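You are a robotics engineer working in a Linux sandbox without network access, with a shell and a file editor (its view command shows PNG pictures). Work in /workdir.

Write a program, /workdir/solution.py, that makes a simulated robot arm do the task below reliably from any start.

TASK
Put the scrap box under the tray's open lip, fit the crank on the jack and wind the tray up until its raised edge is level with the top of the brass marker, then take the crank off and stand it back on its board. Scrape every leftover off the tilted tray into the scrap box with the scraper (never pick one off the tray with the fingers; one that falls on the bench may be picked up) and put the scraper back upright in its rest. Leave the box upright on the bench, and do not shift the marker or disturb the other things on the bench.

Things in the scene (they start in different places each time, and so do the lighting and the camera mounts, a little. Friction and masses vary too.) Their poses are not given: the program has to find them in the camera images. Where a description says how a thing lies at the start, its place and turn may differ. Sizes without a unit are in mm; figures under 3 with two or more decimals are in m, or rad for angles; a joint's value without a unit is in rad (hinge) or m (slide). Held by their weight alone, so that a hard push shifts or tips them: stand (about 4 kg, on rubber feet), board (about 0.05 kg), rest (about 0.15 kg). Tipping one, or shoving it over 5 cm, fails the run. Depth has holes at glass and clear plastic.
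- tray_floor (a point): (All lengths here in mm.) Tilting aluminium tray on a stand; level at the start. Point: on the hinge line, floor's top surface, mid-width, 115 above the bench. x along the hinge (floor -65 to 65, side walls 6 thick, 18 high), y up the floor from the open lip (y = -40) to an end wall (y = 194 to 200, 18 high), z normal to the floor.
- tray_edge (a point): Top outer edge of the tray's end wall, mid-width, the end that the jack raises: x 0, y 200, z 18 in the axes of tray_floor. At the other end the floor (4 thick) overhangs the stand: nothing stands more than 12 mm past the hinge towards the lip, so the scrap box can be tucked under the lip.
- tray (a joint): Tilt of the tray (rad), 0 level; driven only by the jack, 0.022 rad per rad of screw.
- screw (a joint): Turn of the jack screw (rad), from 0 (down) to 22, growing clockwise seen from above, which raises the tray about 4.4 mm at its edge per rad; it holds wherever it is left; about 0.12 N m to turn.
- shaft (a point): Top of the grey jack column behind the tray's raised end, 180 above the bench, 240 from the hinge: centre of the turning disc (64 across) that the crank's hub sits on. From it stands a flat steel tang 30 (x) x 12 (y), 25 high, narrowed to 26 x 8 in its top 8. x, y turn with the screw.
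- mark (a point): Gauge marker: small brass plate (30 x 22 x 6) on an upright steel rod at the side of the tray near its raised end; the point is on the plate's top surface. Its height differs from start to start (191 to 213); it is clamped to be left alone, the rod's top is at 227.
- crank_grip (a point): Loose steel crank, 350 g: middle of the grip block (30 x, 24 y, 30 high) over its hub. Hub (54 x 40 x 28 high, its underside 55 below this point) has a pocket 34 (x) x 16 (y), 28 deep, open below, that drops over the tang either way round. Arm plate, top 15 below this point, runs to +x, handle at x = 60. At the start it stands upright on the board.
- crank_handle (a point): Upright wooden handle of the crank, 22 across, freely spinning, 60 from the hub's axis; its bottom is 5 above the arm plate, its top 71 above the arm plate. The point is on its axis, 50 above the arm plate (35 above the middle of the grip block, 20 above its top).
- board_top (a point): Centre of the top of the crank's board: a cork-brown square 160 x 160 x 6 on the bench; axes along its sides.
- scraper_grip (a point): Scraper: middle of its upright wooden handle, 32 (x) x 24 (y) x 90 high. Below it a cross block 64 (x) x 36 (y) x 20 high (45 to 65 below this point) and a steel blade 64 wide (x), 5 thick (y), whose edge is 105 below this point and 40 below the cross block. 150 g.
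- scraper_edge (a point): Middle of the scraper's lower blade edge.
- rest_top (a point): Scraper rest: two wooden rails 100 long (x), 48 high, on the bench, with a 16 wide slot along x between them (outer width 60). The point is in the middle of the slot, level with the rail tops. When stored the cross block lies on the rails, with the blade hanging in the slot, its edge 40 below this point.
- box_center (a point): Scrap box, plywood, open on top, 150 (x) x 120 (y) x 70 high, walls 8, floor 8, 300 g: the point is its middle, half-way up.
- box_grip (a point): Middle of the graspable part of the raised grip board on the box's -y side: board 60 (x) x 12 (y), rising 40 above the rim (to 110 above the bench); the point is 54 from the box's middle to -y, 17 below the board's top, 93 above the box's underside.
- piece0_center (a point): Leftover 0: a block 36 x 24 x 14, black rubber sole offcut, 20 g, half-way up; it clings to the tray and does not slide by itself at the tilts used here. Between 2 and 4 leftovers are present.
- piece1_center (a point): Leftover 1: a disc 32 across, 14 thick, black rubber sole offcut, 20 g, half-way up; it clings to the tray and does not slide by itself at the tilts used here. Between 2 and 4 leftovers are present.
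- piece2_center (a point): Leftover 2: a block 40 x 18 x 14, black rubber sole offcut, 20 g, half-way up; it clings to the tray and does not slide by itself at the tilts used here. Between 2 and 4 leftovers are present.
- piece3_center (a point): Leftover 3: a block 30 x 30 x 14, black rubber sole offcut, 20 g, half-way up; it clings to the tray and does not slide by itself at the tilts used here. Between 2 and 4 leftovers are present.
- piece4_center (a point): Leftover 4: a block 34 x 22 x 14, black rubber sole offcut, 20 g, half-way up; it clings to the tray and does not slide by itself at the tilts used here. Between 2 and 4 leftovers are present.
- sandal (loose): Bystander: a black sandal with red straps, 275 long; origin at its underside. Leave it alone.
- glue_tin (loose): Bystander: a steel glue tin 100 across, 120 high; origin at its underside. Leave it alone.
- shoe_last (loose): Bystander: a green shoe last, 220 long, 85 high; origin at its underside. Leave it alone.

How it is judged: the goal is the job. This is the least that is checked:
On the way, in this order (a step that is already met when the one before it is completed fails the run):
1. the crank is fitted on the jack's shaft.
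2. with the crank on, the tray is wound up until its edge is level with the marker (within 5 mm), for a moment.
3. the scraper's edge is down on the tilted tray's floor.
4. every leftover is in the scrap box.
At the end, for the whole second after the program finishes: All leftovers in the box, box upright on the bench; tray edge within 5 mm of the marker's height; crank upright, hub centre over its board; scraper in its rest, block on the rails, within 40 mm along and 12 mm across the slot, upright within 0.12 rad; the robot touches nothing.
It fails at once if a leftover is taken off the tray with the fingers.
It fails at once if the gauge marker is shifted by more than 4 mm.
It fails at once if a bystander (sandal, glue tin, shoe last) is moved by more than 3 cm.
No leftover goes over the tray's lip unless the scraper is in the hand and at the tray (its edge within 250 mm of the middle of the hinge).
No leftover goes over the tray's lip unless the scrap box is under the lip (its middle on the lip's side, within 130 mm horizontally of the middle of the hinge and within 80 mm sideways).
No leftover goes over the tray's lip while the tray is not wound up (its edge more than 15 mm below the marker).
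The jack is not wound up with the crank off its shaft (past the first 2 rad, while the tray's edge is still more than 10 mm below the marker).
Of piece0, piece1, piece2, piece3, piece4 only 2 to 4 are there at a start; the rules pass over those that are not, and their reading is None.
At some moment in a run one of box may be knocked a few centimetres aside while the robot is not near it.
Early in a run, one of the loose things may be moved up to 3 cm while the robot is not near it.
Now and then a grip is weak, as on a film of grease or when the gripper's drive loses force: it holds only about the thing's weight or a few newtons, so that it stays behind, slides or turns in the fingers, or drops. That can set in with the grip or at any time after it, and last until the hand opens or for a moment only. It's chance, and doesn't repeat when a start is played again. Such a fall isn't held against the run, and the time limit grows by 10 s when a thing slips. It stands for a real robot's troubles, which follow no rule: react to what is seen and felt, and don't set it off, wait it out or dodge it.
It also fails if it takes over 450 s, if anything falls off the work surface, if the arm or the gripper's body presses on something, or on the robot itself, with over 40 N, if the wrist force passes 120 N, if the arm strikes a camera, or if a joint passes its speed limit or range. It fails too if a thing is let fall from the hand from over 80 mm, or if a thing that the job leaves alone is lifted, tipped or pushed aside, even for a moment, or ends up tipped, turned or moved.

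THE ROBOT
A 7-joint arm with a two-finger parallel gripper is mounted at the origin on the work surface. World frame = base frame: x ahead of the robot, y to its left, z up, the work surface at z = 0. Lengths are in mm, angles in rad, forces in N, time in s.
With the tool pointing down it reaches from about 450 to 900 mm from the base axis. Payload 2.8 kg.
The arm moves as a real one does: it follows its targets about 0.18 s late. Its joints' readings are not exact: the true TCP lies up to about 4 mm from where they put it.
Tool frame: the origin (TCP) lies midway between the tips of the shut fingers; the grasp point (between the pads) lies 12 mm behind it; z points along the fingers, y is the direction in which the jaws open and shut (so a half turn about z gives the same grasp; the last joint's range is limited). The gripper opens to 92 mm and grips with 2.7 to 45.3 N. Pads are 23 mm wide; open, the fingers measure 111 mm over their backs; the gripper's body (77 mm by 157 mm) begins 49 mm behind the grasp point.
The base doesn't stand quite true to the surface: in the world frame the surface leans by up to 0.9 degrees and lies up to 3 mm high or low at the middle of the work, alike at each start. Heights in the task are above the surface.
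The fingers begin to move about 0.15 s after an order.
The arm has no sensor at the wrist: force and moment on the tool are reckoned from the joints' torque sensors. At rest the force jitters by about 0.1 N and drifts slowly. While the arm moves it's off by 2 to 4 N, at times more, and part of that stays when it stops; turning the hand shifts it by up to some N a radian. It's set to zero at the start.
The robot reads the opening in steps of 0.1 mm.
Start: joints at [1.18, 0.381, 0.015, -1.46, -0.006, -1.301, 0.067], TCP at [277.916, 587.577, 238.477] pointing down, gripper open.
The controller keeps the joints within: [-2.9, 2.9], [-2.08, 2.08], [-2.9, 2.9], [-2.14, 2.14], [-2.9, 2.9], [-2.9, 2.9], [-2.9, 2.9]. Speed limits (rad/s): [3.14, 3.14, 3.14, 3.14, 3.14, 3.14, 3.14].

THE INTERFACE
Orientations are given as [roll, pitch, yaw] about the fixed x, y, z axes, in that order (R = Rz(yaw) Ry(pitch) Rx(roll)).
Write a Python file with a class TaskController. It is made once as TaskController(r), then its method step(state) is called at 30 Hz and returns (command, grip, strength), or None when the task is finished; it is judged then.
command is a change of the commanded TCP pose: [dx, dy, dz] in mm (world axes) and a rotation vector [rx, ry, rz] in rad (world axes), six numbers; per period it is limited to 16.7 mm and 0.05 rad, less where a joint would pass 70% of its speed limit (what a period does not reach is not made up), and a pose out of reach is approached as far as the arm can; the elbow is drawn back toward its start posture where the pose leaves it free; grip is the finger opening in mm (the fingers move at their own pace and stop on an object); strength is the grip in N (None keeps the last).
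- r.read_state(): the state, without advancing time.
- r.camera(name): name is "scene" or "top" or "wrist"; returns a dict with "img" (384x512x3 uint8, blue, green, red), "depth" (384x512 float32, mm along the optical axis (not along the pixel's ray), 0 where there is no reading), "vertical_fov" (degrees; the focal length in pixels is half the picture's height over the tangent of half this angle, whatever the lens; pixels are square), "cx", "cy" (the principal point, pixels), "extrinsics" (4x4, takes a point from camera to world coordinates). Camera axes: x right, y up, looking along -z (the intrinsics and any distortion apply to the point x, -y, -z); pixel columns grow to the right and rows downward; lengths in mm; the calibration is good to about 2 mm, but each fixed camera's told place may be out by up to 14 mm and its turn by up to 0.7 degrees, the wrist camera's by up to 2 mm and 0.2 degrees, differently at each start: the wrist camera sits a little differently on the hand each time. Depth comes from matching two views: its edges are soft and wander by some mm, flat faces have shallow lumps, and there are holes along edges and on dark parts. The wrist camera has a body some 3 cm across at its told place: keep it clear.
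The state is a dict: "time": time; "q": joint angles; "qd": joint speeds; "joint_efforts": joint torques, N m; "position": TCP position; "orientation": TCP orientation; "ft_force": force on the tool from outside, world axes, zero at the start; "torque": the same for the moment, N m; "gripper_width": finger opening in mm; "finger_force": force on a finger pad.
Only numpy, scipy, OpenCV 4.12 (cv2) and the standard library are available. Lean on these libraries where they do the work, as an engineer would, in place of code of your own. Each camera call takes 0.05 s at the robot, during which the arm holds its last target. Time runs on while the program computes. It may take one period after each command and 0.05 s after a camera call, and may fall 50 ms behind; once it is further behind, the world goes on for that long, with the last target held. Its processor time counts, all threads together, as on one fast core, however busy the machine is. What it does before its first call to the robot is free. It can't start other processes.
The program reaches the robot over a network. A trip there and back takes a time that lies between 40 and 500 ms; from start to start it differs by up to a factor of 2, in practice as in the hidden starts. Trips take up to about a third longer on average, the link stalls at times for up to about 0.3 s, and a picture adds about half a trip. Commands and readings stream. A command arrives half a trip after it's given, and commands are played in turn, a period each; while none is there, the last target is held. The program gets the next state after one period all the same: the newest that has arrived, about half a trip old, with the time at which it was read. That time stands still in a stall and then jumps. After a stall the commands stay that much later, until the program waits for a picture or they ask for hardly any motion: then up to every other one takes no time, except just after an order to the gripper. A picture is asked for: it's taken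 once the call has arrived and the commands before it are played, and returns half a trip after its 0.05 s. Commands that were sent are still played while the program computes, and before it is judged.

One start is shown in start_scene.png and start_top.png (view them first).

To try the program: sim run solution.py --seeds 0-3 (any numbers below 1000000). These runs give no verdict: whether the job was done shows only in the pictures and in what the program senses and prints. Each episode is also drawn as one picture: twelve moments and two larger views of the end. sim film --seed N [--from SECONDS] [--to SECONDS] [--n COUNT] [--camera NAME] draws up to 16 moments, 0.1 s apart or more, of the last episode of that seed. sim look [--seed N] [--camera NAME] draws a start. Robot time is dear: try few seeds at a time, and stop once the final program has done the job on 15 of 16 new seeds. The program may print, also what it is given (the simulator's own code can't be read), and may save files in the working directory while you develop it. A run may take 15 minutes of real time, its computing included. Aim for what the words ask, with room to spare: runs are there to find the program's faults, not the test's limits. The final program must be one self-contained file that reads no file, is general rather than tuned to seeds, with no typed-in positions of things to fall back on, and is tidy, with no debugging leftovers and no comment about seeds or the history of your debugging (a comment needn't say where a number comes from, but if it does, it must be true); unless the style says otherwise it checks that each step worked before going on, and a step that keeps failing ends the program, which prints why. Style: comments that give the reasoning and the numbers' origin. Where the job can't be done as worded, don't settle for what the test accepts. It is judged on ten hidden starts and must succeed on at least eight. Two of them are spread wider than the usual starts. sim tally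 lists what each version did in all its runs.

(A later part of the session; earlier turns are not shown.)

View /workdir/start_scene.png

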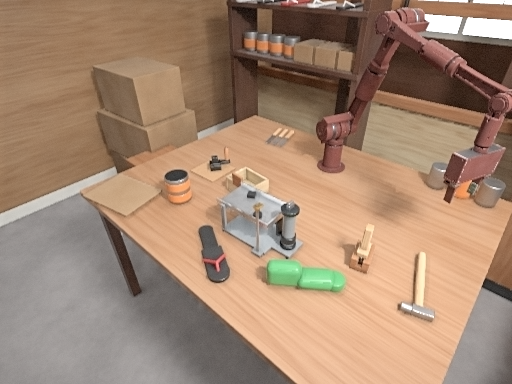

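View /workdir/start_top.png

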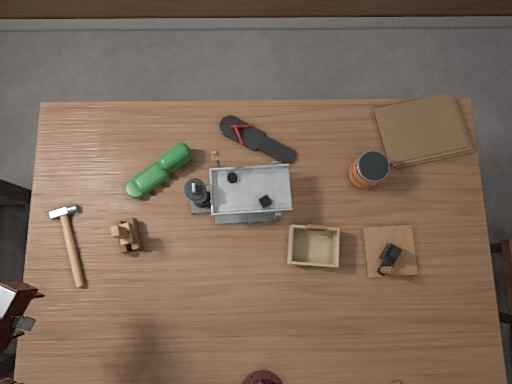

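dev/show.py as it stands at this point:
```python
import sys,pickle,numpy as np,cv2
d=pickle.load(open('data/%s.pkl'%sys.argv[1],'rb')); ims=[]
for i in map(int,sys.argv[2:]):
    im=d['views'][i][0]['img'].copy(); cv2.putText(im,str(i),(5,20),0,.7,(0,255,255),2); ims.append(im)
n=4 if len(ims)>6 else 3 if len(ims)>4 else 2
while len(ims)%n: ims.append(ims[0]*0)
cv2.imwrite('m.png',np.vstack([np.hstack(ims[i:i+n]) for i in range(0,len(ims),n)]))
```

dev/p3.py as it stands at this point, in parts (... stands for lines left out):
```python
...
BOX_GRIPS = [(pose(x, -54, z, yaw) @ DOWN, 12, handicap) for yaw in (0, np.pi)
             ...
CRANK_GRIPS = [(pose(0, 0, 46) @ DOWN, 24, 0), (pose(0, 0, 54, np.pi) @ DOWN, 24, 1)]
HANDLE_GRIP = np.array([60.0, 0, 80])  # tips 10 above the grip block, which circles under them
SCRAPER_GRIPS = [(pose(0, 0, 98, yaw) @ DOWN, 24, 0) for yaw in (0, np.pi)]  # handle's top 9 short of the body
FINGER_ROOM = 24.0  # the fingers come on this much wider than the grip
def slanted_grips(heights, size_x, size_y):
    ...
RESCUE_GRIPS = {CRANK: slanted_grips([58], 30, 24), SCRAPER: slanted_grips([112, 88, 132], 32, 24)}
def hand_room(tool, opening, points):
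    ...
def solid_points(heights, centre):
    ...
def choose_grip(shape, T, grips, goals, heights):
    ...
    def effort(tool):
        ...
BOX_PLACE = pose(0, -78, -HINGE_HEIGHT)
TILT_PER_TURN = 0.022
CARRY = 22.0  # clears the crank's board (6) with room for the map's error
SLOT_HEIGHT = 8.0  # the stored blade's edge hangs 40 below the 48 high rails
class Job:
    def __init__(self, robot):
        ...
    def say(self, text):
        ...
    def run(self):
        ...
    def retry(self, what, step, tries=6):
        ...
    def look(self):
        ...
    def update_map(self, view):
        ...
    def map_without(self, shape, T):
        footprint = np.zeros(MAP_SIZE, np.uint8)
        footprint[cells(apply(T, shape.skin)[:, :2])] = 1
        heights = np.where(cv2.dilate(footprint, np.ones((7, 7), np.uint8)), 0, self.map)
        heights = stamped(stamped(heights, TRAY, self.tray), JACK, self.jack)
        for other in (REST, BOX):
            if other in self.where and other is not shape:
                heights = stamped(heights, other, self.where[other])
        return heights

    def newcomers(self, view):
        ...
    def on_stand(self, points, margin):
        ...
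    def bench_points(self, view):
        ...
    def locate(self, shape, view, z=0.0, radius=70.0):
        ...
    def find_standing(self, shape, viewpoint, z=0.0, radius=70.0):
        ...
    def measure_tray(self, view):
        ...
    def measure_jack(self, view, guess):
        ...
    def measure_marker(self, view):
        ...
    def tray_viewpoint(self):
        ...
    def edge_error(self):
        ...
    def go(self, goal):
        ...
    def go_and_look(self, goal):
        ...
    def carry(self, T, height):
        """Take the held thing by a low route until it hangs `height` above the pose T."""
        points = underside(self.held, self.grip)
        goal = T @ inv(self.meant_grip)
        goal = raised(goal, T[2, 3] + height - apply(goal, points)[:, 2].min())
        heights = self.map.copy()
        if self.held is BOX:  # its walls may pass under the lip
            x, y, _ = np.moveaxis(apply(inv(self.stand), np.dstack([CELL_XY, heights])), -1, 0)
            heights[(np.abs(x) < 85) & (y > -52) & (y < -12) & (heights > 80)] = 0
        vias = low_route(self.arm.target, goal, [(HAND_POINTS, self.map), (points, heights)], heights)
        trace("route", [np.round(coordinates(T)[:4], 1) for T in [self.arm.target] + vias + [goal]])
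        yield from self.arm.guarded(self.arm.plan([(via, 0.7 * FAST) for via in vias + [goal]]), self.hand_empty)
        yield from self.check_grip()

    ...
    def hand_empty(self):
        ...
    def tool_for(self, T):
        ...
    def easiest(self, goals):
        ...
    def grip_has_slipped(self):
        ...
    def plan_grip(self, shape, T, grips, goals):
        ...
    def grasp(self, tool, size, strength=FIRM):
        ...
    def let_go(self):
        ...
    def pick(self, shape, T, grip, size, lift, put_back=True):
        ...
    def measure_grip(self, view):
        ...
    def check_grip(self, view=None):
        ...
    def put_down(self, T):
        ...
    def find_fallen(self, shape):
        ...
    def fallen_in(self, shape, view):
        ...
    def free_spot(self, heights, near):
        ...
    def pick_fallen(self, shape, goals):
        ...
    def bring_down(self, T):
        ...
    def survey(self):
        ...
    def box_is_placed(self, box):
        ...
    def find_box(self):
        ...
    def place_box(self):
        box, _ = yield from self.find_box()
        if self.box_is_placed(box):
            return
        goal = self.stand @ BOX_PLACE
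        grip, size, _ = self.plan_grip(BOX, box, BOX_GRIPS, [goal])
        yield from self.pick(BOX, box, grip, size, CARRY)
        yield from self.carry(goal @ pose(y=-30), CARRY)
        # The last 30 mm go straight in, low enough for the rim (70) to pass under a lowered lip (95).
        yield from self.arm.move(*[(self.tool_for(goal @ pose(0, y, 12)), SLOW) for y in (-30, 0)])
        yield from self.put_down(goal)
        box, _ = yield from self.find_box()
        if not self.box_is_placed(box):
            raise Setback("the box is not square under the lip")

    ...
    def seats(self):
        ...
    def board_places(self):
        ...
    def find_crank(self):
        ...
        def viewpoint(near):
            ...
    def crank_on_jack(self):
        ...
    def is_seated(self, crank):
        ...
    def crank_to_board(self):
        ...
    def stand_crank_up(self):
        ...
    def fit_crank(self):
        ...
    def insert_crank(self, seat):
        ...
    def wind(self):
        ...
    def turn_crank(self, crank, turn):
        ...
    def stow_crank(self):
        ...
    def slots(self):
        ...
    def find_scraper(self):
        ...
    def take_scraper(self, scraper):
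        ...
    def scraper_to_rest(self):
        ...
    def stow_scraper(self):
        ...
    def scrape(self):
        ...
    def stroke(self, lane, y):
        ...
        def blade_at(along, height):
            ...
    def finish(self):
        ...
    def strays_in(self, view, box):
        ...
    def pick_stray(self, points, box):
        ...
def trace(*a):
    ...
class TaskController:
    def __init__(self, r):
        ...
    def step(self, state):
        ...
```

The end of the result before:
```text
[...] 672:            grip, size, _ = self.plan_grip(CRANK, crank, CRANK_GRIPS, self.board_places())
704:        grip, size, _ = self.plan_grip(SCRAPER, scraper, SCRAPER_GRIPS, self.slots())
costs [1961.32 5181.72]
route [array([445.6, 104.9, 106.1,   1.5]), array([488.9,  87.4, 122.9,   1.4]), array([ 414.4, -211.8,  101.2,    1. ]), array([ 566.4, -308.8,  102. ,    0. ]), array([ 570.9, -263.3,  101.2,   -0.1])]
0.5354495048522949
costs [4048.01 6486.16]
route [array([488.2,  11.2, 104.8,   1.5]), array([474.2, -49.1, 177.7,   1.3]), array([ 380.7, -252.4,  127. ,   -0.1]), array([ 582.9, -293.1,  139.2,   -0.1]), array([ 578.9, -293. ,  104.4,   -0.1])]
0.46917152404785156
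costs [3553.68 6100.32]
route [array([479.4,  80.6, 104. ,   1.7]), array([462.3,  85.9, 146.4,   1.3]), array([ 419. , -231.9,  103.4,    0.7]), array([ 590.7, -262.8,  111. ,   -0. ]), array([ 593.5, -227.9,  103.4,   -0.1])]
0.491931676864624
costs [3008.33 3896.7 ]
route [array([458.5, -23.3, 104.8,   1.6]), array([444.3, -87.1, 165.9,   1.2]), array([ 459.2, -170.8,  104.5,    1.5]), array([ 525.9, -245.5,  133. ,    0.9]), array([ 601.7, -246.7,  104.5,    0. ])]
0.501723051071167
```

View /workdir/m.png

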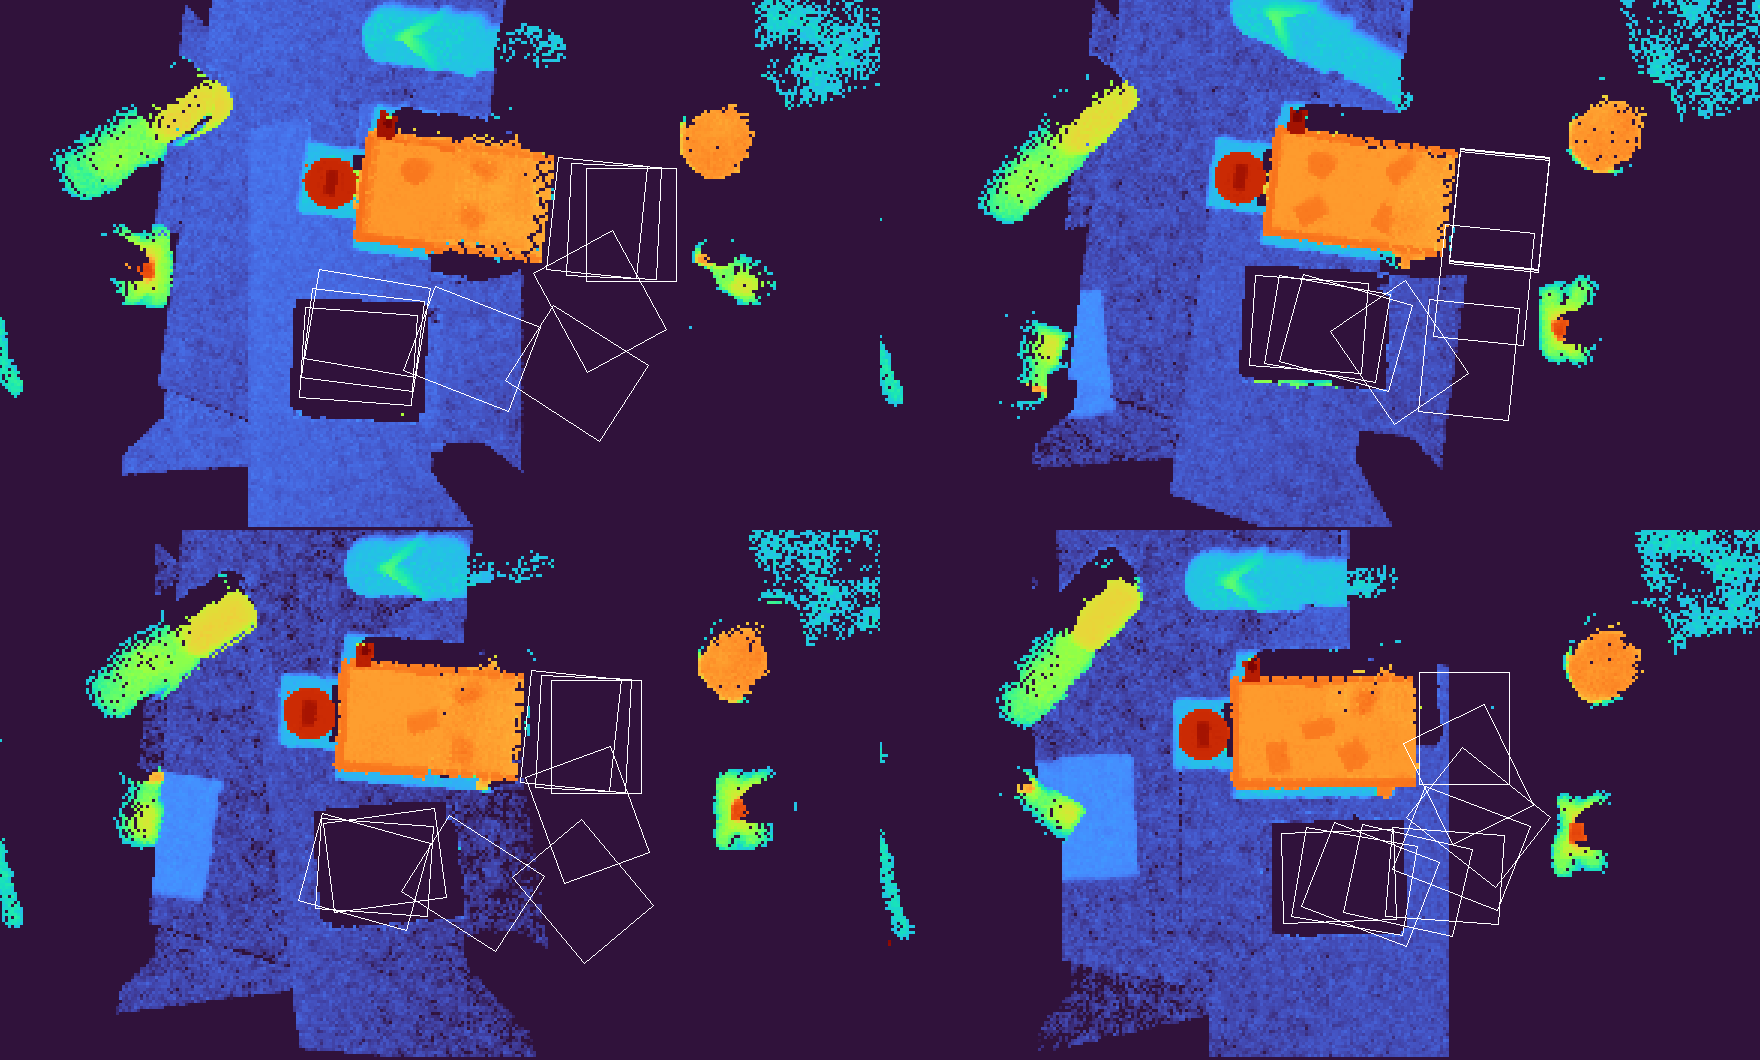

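```bash
cd /workdir; python3 - <<'E'
s=open('dev/p3.py').read()
s=s.replace('''        heights = np.where(cv2.dilate(footprint, np.ones((7, 7), np.uint8)), 0, self.map)
''','''        # Soft depth edges smear a thing by up to 20; next to the stand, which has to stay in, clear only 10.
        distance = room_around(footprint, 1)
        heights = np.where(distance < np.where(self.on_stand(CELL_XY, 20), 10, 20), 0, self.map)
''')
s=s.replace(" & (y < -12) & (heights > 80)] = 0"," & (y < -12)] = 0")
s=s.replace('''        box, _ = yield from self.find_box()
        if self.box_is_placed(box):
            return
        goal = self.stand @ BOX_PLACE
''','''        if gap(self.where[BOX], self.stand @ BOX_PLACE)[0] > 100:  # a long way to go: see what stands along it
            self.measure_tray((yield from self.go_and_look(self.stand @ pose(-90, -80, 250) @ DOWN)))
        box, _ = yield from self.find_box()
        if self.box_is_placed(box):
            return
        goal = self.stand @ BOX_PLACE
''')
open('dev/p3.py','w').write(s)
E
cat > dev/inj.py <<'E'
_st=dict(i=0,t0=None,mode=None,n={})
_tr=trace
def trace(*a):
    _tr(*a); key=a[0]+(':'+_cur[0].job.held.name if _cur[0].job.held else '')
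    _st['n'][key]=_st['n'].get(key,0)+1
    if _st['i']<len(SC) and _st['t0'] is None:
        k,n,d,m=SC[_st['i']]
        if k==key and _st['n'][key]>=n: _st['t0']=len(_cur[0].log)+int(d*30); _st['mode']=m
def inject(s,st,out):
    if _st['t0'] is None or len(s.log)<_st['t0']: return out
    if len(s.log)==_st['t0']: s.job.say('INJECT '+_st['mode'])
    over=out[1]>0 if _st['mode']=='weak' else len(s.log)>_st['t0']+12
    if over: _st['t0']=None; _st['i']+=1; return out
    return (out[0],out[1],2.7) if _st['mode']=='weak' else (out[0],45,out[2])
E
mk(){ (echo "SC=$2"; cat dev/inj.py; echo "$3") > dev/sc$1.py; cat dev/p1.py dev/p2.py dev/p3.py dev/hook.py dev/sc$1.py > dev/run$1.py; }
mk 1 "[('route:crank',1,1.0,'weak'),('blobs:scraper',2,0.0,'drop')]"
mk 2 "[('route:box',1,1.5,'drop'),('route:crank',1,2.2,'drop'),('land:scraper',1,0.5,'weak')]"
mk 3 "[('close',3,5,'drop'),('route:crank',2,0.8,'drop'),('grip:scraper',1,1.0,'drop')]"
mk 4 "[('close',4,0,'weak'),('grip:scraper',1,0,'weak')]" "BOX_PLACE = pose(38, -78, -HINGE_HEIGHT)"
for i in 1 2 3 4; do sim run dev/run$i.py --seeds $((5+i)) > dev/o$i.txt 2>&1 & done; wait; cat dev/o[1-4].txt
```

```text
seed 6: stopped at 158.70 s: the arm or the gripper's body pressed on something with over 40 N (gripper body/arm wrist3 on tray_c1) (158.7 s, 6.66 s of it while the program computed)
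  peaks (forces smoothed over 0.04 s; joint_speed as a share of its limit): {'wrist_N': 41.64, 'joint_speed': 0.56}
  printed:
     14.8 s  4 leftovers on the tray
     14.8 s  done: survey the bench
     42.1 s  done: put the box under the lip
     52.0 s  INJECT weak
     63.0 s  done: fit the crank
     64.4 s  the tray's edge is -80.0 mm from the marker (213.9)
     90.0 s  the tray's edge is +0.5 mm from the marker (213.8)
     90.0 s  done: wind the tray up
    109.2 s  done: put the crank back
    148.0 s  setback while trying to scrape the tray: the scraper was lost from the grip
    150.8 s  looking for the fallen scraper
seed 6 drawn, picture: /workdir/pics/film_8_6.png
1 run
seed 7: ran (53.51 s, 3.91 s of it while the program computed)
  peaks (forces smoothed over 0.04 s; joint_speed as a share of its limit): {'wrist_N': 1.67, 'joint_speed': 0.41}
  printed:
     15.0 s  2 leftovers on the tray
     15.0 s  done: survey the bench
     22.5 s  setback while trying to put the box under the lip: there is no way to get hold of the box
     28.4 s  setback while trying to put the box under the lip: there is no way to get hold of the box
     34.2 s  setback while trying to put the box under the lip: there is no way to get hold of the box
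     40.1 s  setback while trying to put the box under the lip: there is no way to get hold of the box
     46.0 s  setback while trying to put the box under the lip: there is no way to get hold of the box
     51.8 s  setback while trying to put the box under the lip: there is no way to get hold of the box
     51.8 s  giving up: could not put the box under the lip in 6 tries
    data 001f91c5
seed 7 drawn, picture: /workdir/pics/film_9_7.png
1 run
seed 8: stopped at 209.47 s: the program stopped with an error, or used up its computing time (209.47 s, 14.01 s of it while the program computed)
  peaks (forces smoothed over 0.04 s; joint_speed as a share of its limit): {'wrist_N': 18.53, 'joint_speed': 0.51}
  printed:
    Traceback (most recent call last):
      File "/workdir/dev/run3.py", line 1643, in step
        pickle.dump(dict(views=s.views,log=np.array(s.log),stand=s.job.stand,tray=s.job.tray,jack=s.job.jack,map=s.job.map),open('/workdir/data/%s.pkl'%n,'wb'))
        ~~~~~~~~~~~^^^^^^^^^^^^^^^^^^^^^^^^^^^^^^^^^^^^^^^^^^^^^^^^^^^^^^^^^^^^^^^^^^^^^^^^^^^^^^^^^^^^^^^^^^^^^^^^^^^^^^^^^^^^^^^^^^^^^^^^^^^^^^^^^^^^^^^^^^^^^
    OSError: [Errno 27] File too large
     15.8 s  2 leftovers on the tray
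     15.8 s  done: survey the bench
     43.4 s  setback while trying to put the box under the lip: the box is not square under the lip
     62.1 s  done: put the box under the lip
     76.8 s  INJECT drop
     83.2 s  setback while trying to fit the crank: the crank was lost from the grip
     84.7 s  done: fit the crank
     86.1 s  the tray's edge is -76.9 mm from the marker (210.9)
    111.9 s  the tray's edge is +0.3 mm from the marker (211.1)
    111.9 s  done: wind the tray up
    121.4 s  INJECT drop
    126.2 s  setback while trying to put the crank back: the crank was lost from the grip
    127.6 s  looking for the fallen crank
    151.8 s  done: put the crank back
    165.8 s  INJECT drop
    169.6 s  setback while trying to scrape the tray: the scraper was lost from the grip
    172.3 s  looking for the fallen scraper
    177.7 s  setback while trying to scrape the tray: there is no way to get hold of the scraper
    180.9 s  looking for the fallen scraper
    185.7 s  setback while trying to scrape the tray: there is no way to get hold of the scraper
    188.9 s  looking for the fallen scraper
    193.7 s  setback while trying to scrape the tray: there is no way to get hold of the scraper
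    196.9 s  looking for the fallen scraper
    201.6 s  setback while trying to scrape the tray: there is no way to get hold of the scraper
    204.6 s  looking for the fallen scraper
    209.2 s  setback while trying to scrape the tray: there is no way to get hold of the scraper
    209.2 s  giving up: could not scrape the tray in 6 tries
    data f973f59b
seed 8 drawn, picture: /workdir/pics/film_10_8.png
1 run
seed 9: ran (198.75 s, 6.94 s of it while the program computed)
  peaks (forces smoothed over 0.04 s; joint_speed as a share of its limit): {'wrist_N': 8.88, 'joint_speed': 0.44}
  printed:
     15.3 s  2 leftovers on the tray
     15.3 s  done: survey the bench
     42.1 s  done: put the box under the lip
     65.6 s  done: fit the crank
     67.3 s  the tray's edge is -73.7 mm from the marker (207.7)
     93.2 s  the tray's edge is -0.3 mm from the marker (208.1)
     93.2 s  done: wind the tray up
    114.7 s  done: put the crank back
    180.5 s  done: scrape the tray
    193.3 s  done: put the scraper back
    196.9 s  done: check tray, box and bench
    196.9 s  the job is done
    data 30b30af7
seed 9 drawn, picture: /workdir/pics/film_7_9.png
1 run
```

```bash
cd /workdir; ls -la data; tail -12 data/001f91c5.txt; grep -E "grip|close|blobs|land|locate box" data/30b30af7.txt | tail -32; sim film --seed 6 --from 145 --to 158.7 --n 12 --camera top; python3 dev/show.py 001f91c5 0 1 4 5
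```

View /workdir/m.png

View /workdir/pics/film_8_6.png

View /workdir/pics/film_10_8.png

```text
total 366296
drwxr-xr-x 2 agent agent     4096 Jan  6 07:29 .
drwxr-xr-x 5 agent agent     4096 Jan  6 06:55 ..
-rw-r--r-- 1 agent agent 24220296 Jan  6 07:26 001f91c5.pkl
-rw-r--r-- 1 agent agent     2336 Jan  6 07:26 001f91c5.txt
-rw-r--r-- 1 agent agent 47068336 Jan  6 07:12 2a180156.pkl
-rw-r--r-- 1 agent agent     4971 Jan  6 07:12 2a180156.txt
-rw-r--r-- 1 agent agent 44218702 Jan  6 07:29 30b30af7.pkl
-rw-r--r-- 1 agent agent     5800 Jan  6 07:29 30b30af7.txt
-rw-r--r-- 1 agent agent 40064863 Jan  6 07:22 42b400fa.pkl
-rw-r--r-- 1 agent agent     5568 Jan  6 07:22 42b400fa.txt
-rw-r--r-- 1 agent agent 44104990 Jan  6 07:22 4e8b45d0.pkl
-rw-r--r-- 1 agent agent     5637 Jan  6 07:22 4e8b45d0.txt
-rw-r--r-- 1 agent agent 45619139 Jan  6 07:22 7a3f38ce.pkl
-rw-r--r-- 1 agent agent     5966 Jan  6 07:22 7a3f38ce.txt
-rw-r--r-- 1 agent agent 44204718 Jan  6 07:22 b5d20c7a.pkl
-rw-r--r-- 1 agent agent     5806 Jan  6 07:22 b5d20c7a.txt
-rw-r--r-- 1 agent agent 18398089 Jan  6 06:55 ex1_0.pkl
-rw-r--r-- 1 agent agent 67108864 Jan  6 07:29 f973f59b.pkl
 40.1   #12 locate box <333.1 45.7 0.2 | 0.000 0.000 1.550> 0.98
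 40.1   #12 choose box inf
 40.1 ** setback while trying to put the box under the lip: there is no way to get hold of the box
 43.1   #13 tray  <569.1 -13.9 114.9 | 0.002 0.001 -0.093> 0.96
 46.0   #14 locate box <333.1 45.8 0.2 | 0.000 0.000 1.548> 0.99
 46.0   #14 choose box inf
 46.0 ** setback while trying to put the box under the lip: there is no way to get hold of the box
 49.0   #15 tray  <569.1 -13.9 114.9 | 0.003 -0.000 -0.092> 0.96
 51.8   #16 locate box <333.1 45.7 0.3 | 0.000 0.000 1.548> 0.99
 51.8   #16 choose box inf
 51.8 ** setback while trying to put the box under the lip: there is no way to get hold of the box
 51.8 ** giving up: could not put the box under the lip in 6 tries
 21.5   #5 locate box <409.8 151.2 1.5 | 0.000 0.000 1.823> 0.99
 26.1   #5 close 11.75 45.00 [-1.17  0.98 -2.51]
 27.9   #6 grip box <0.5 0.0 0.7 | 0.000 -0.004 0.000> 1.00
 34.1   #7 grip box <0.2 0.0 0.5 | 0.000 -0.002 0.000> 1.00
 42.1   #8 locate box <665.5 -136.1 -0.8 | 0.000 0.000 0.069> 0.98
 49.4   #9 close 23.88 44.83 [-0.23 -0.56  1.02]
 51.1   #10 grip crank <-0.4 0.0 0.4 | 0.000 -0.003 0.000> 1.00
 57.3   #11 grip crank <-0.0 0.0 0.4 | 0.000 -0.004 0.000> 1.00
 71.8   #12 close 21.50 25.00 [-2.38 -2.21  0.24]
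100.6   #14 close 23.75 44.98 [-0.9   0.21  1.69]
102.7   #15 grip crank <0.7 0.0 0.6 | -0.000 0.000 -0.000> 0.99
108.9   #16 grip crank <-0.5 -0.0 0.5 | -0.000 0.017 -0.000> 1.00
117.4   #18 locate box <630.2 -172.4 -0.9 | 0.000 0.000 0.045> 0.99
119.1   #19 locate box <630.5 -173.0 -0.9 | 0.000 0.000 0.048> 0.99
123.7   #19 close 11.75 44.99 [-3.68 -1.06 -0.5 ]
125.4   #20 grip box <-0.2 0.0 0.0 | 0.000 0.003 -0.000> 1.00
128.1   #21 grip box <-0.2 0.0 -0.0 | 0.000 0.003 -0.000> 1.00
135.2   #22 locate box <662.4 -135.3 -0.8 | 0.000 0.000 0.069> 0.98
143.3   #23 close 23.75 44.90 [-2.33 -1.94 -0.81]
145.7   #24 grip scraper <-0.0 0.0 1.4 | 0.000 -0.000 -0.000> 0.99
149.1   #25 grip scraper <-0.3 0.0 1.3 | 0.000 -0.002 -0.000> 0.98
149.1   #25 blobs [([35., 37., 14.]), ([-30., 144.,  13.])]
149.1   #25 locate box <662.0 -137.4 0.2 | 0.000 0.000 0.067> 0.90
157.2   #25 land 29.00 66.00 -1.55 [-2.52 -1.33 -4.82]
164.2   #26 grip scraper <2.0 0.0 3.4 | 0.000 -0.020 0.000> 1.00
164.2   #26 blobs [([-29., 144.,  14.])]
164.2   #26 locate box <661.8 -137.2 -0.4 | 0.000 0.000 0.070> 0.88
171.5   #26 land -29.00 174.00 -0.36 [-3.37 -1.37 -4.2 ]
180.5   #27 grip scraper <4.0 0.0 6.6 | 0.000 -0.036 0.000> 0.99
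180.5   #27 blobs []
184.0   #28 grip scraper <4.3 0.0 6.5 | 0.000 -0.039 0.000> 0.99
196.9   #30 locate box <662.9 -136.2 -0.6 | 0.000 0.000 0.070> 0.88
picture: /workdir/pics/part_2_6.png
```

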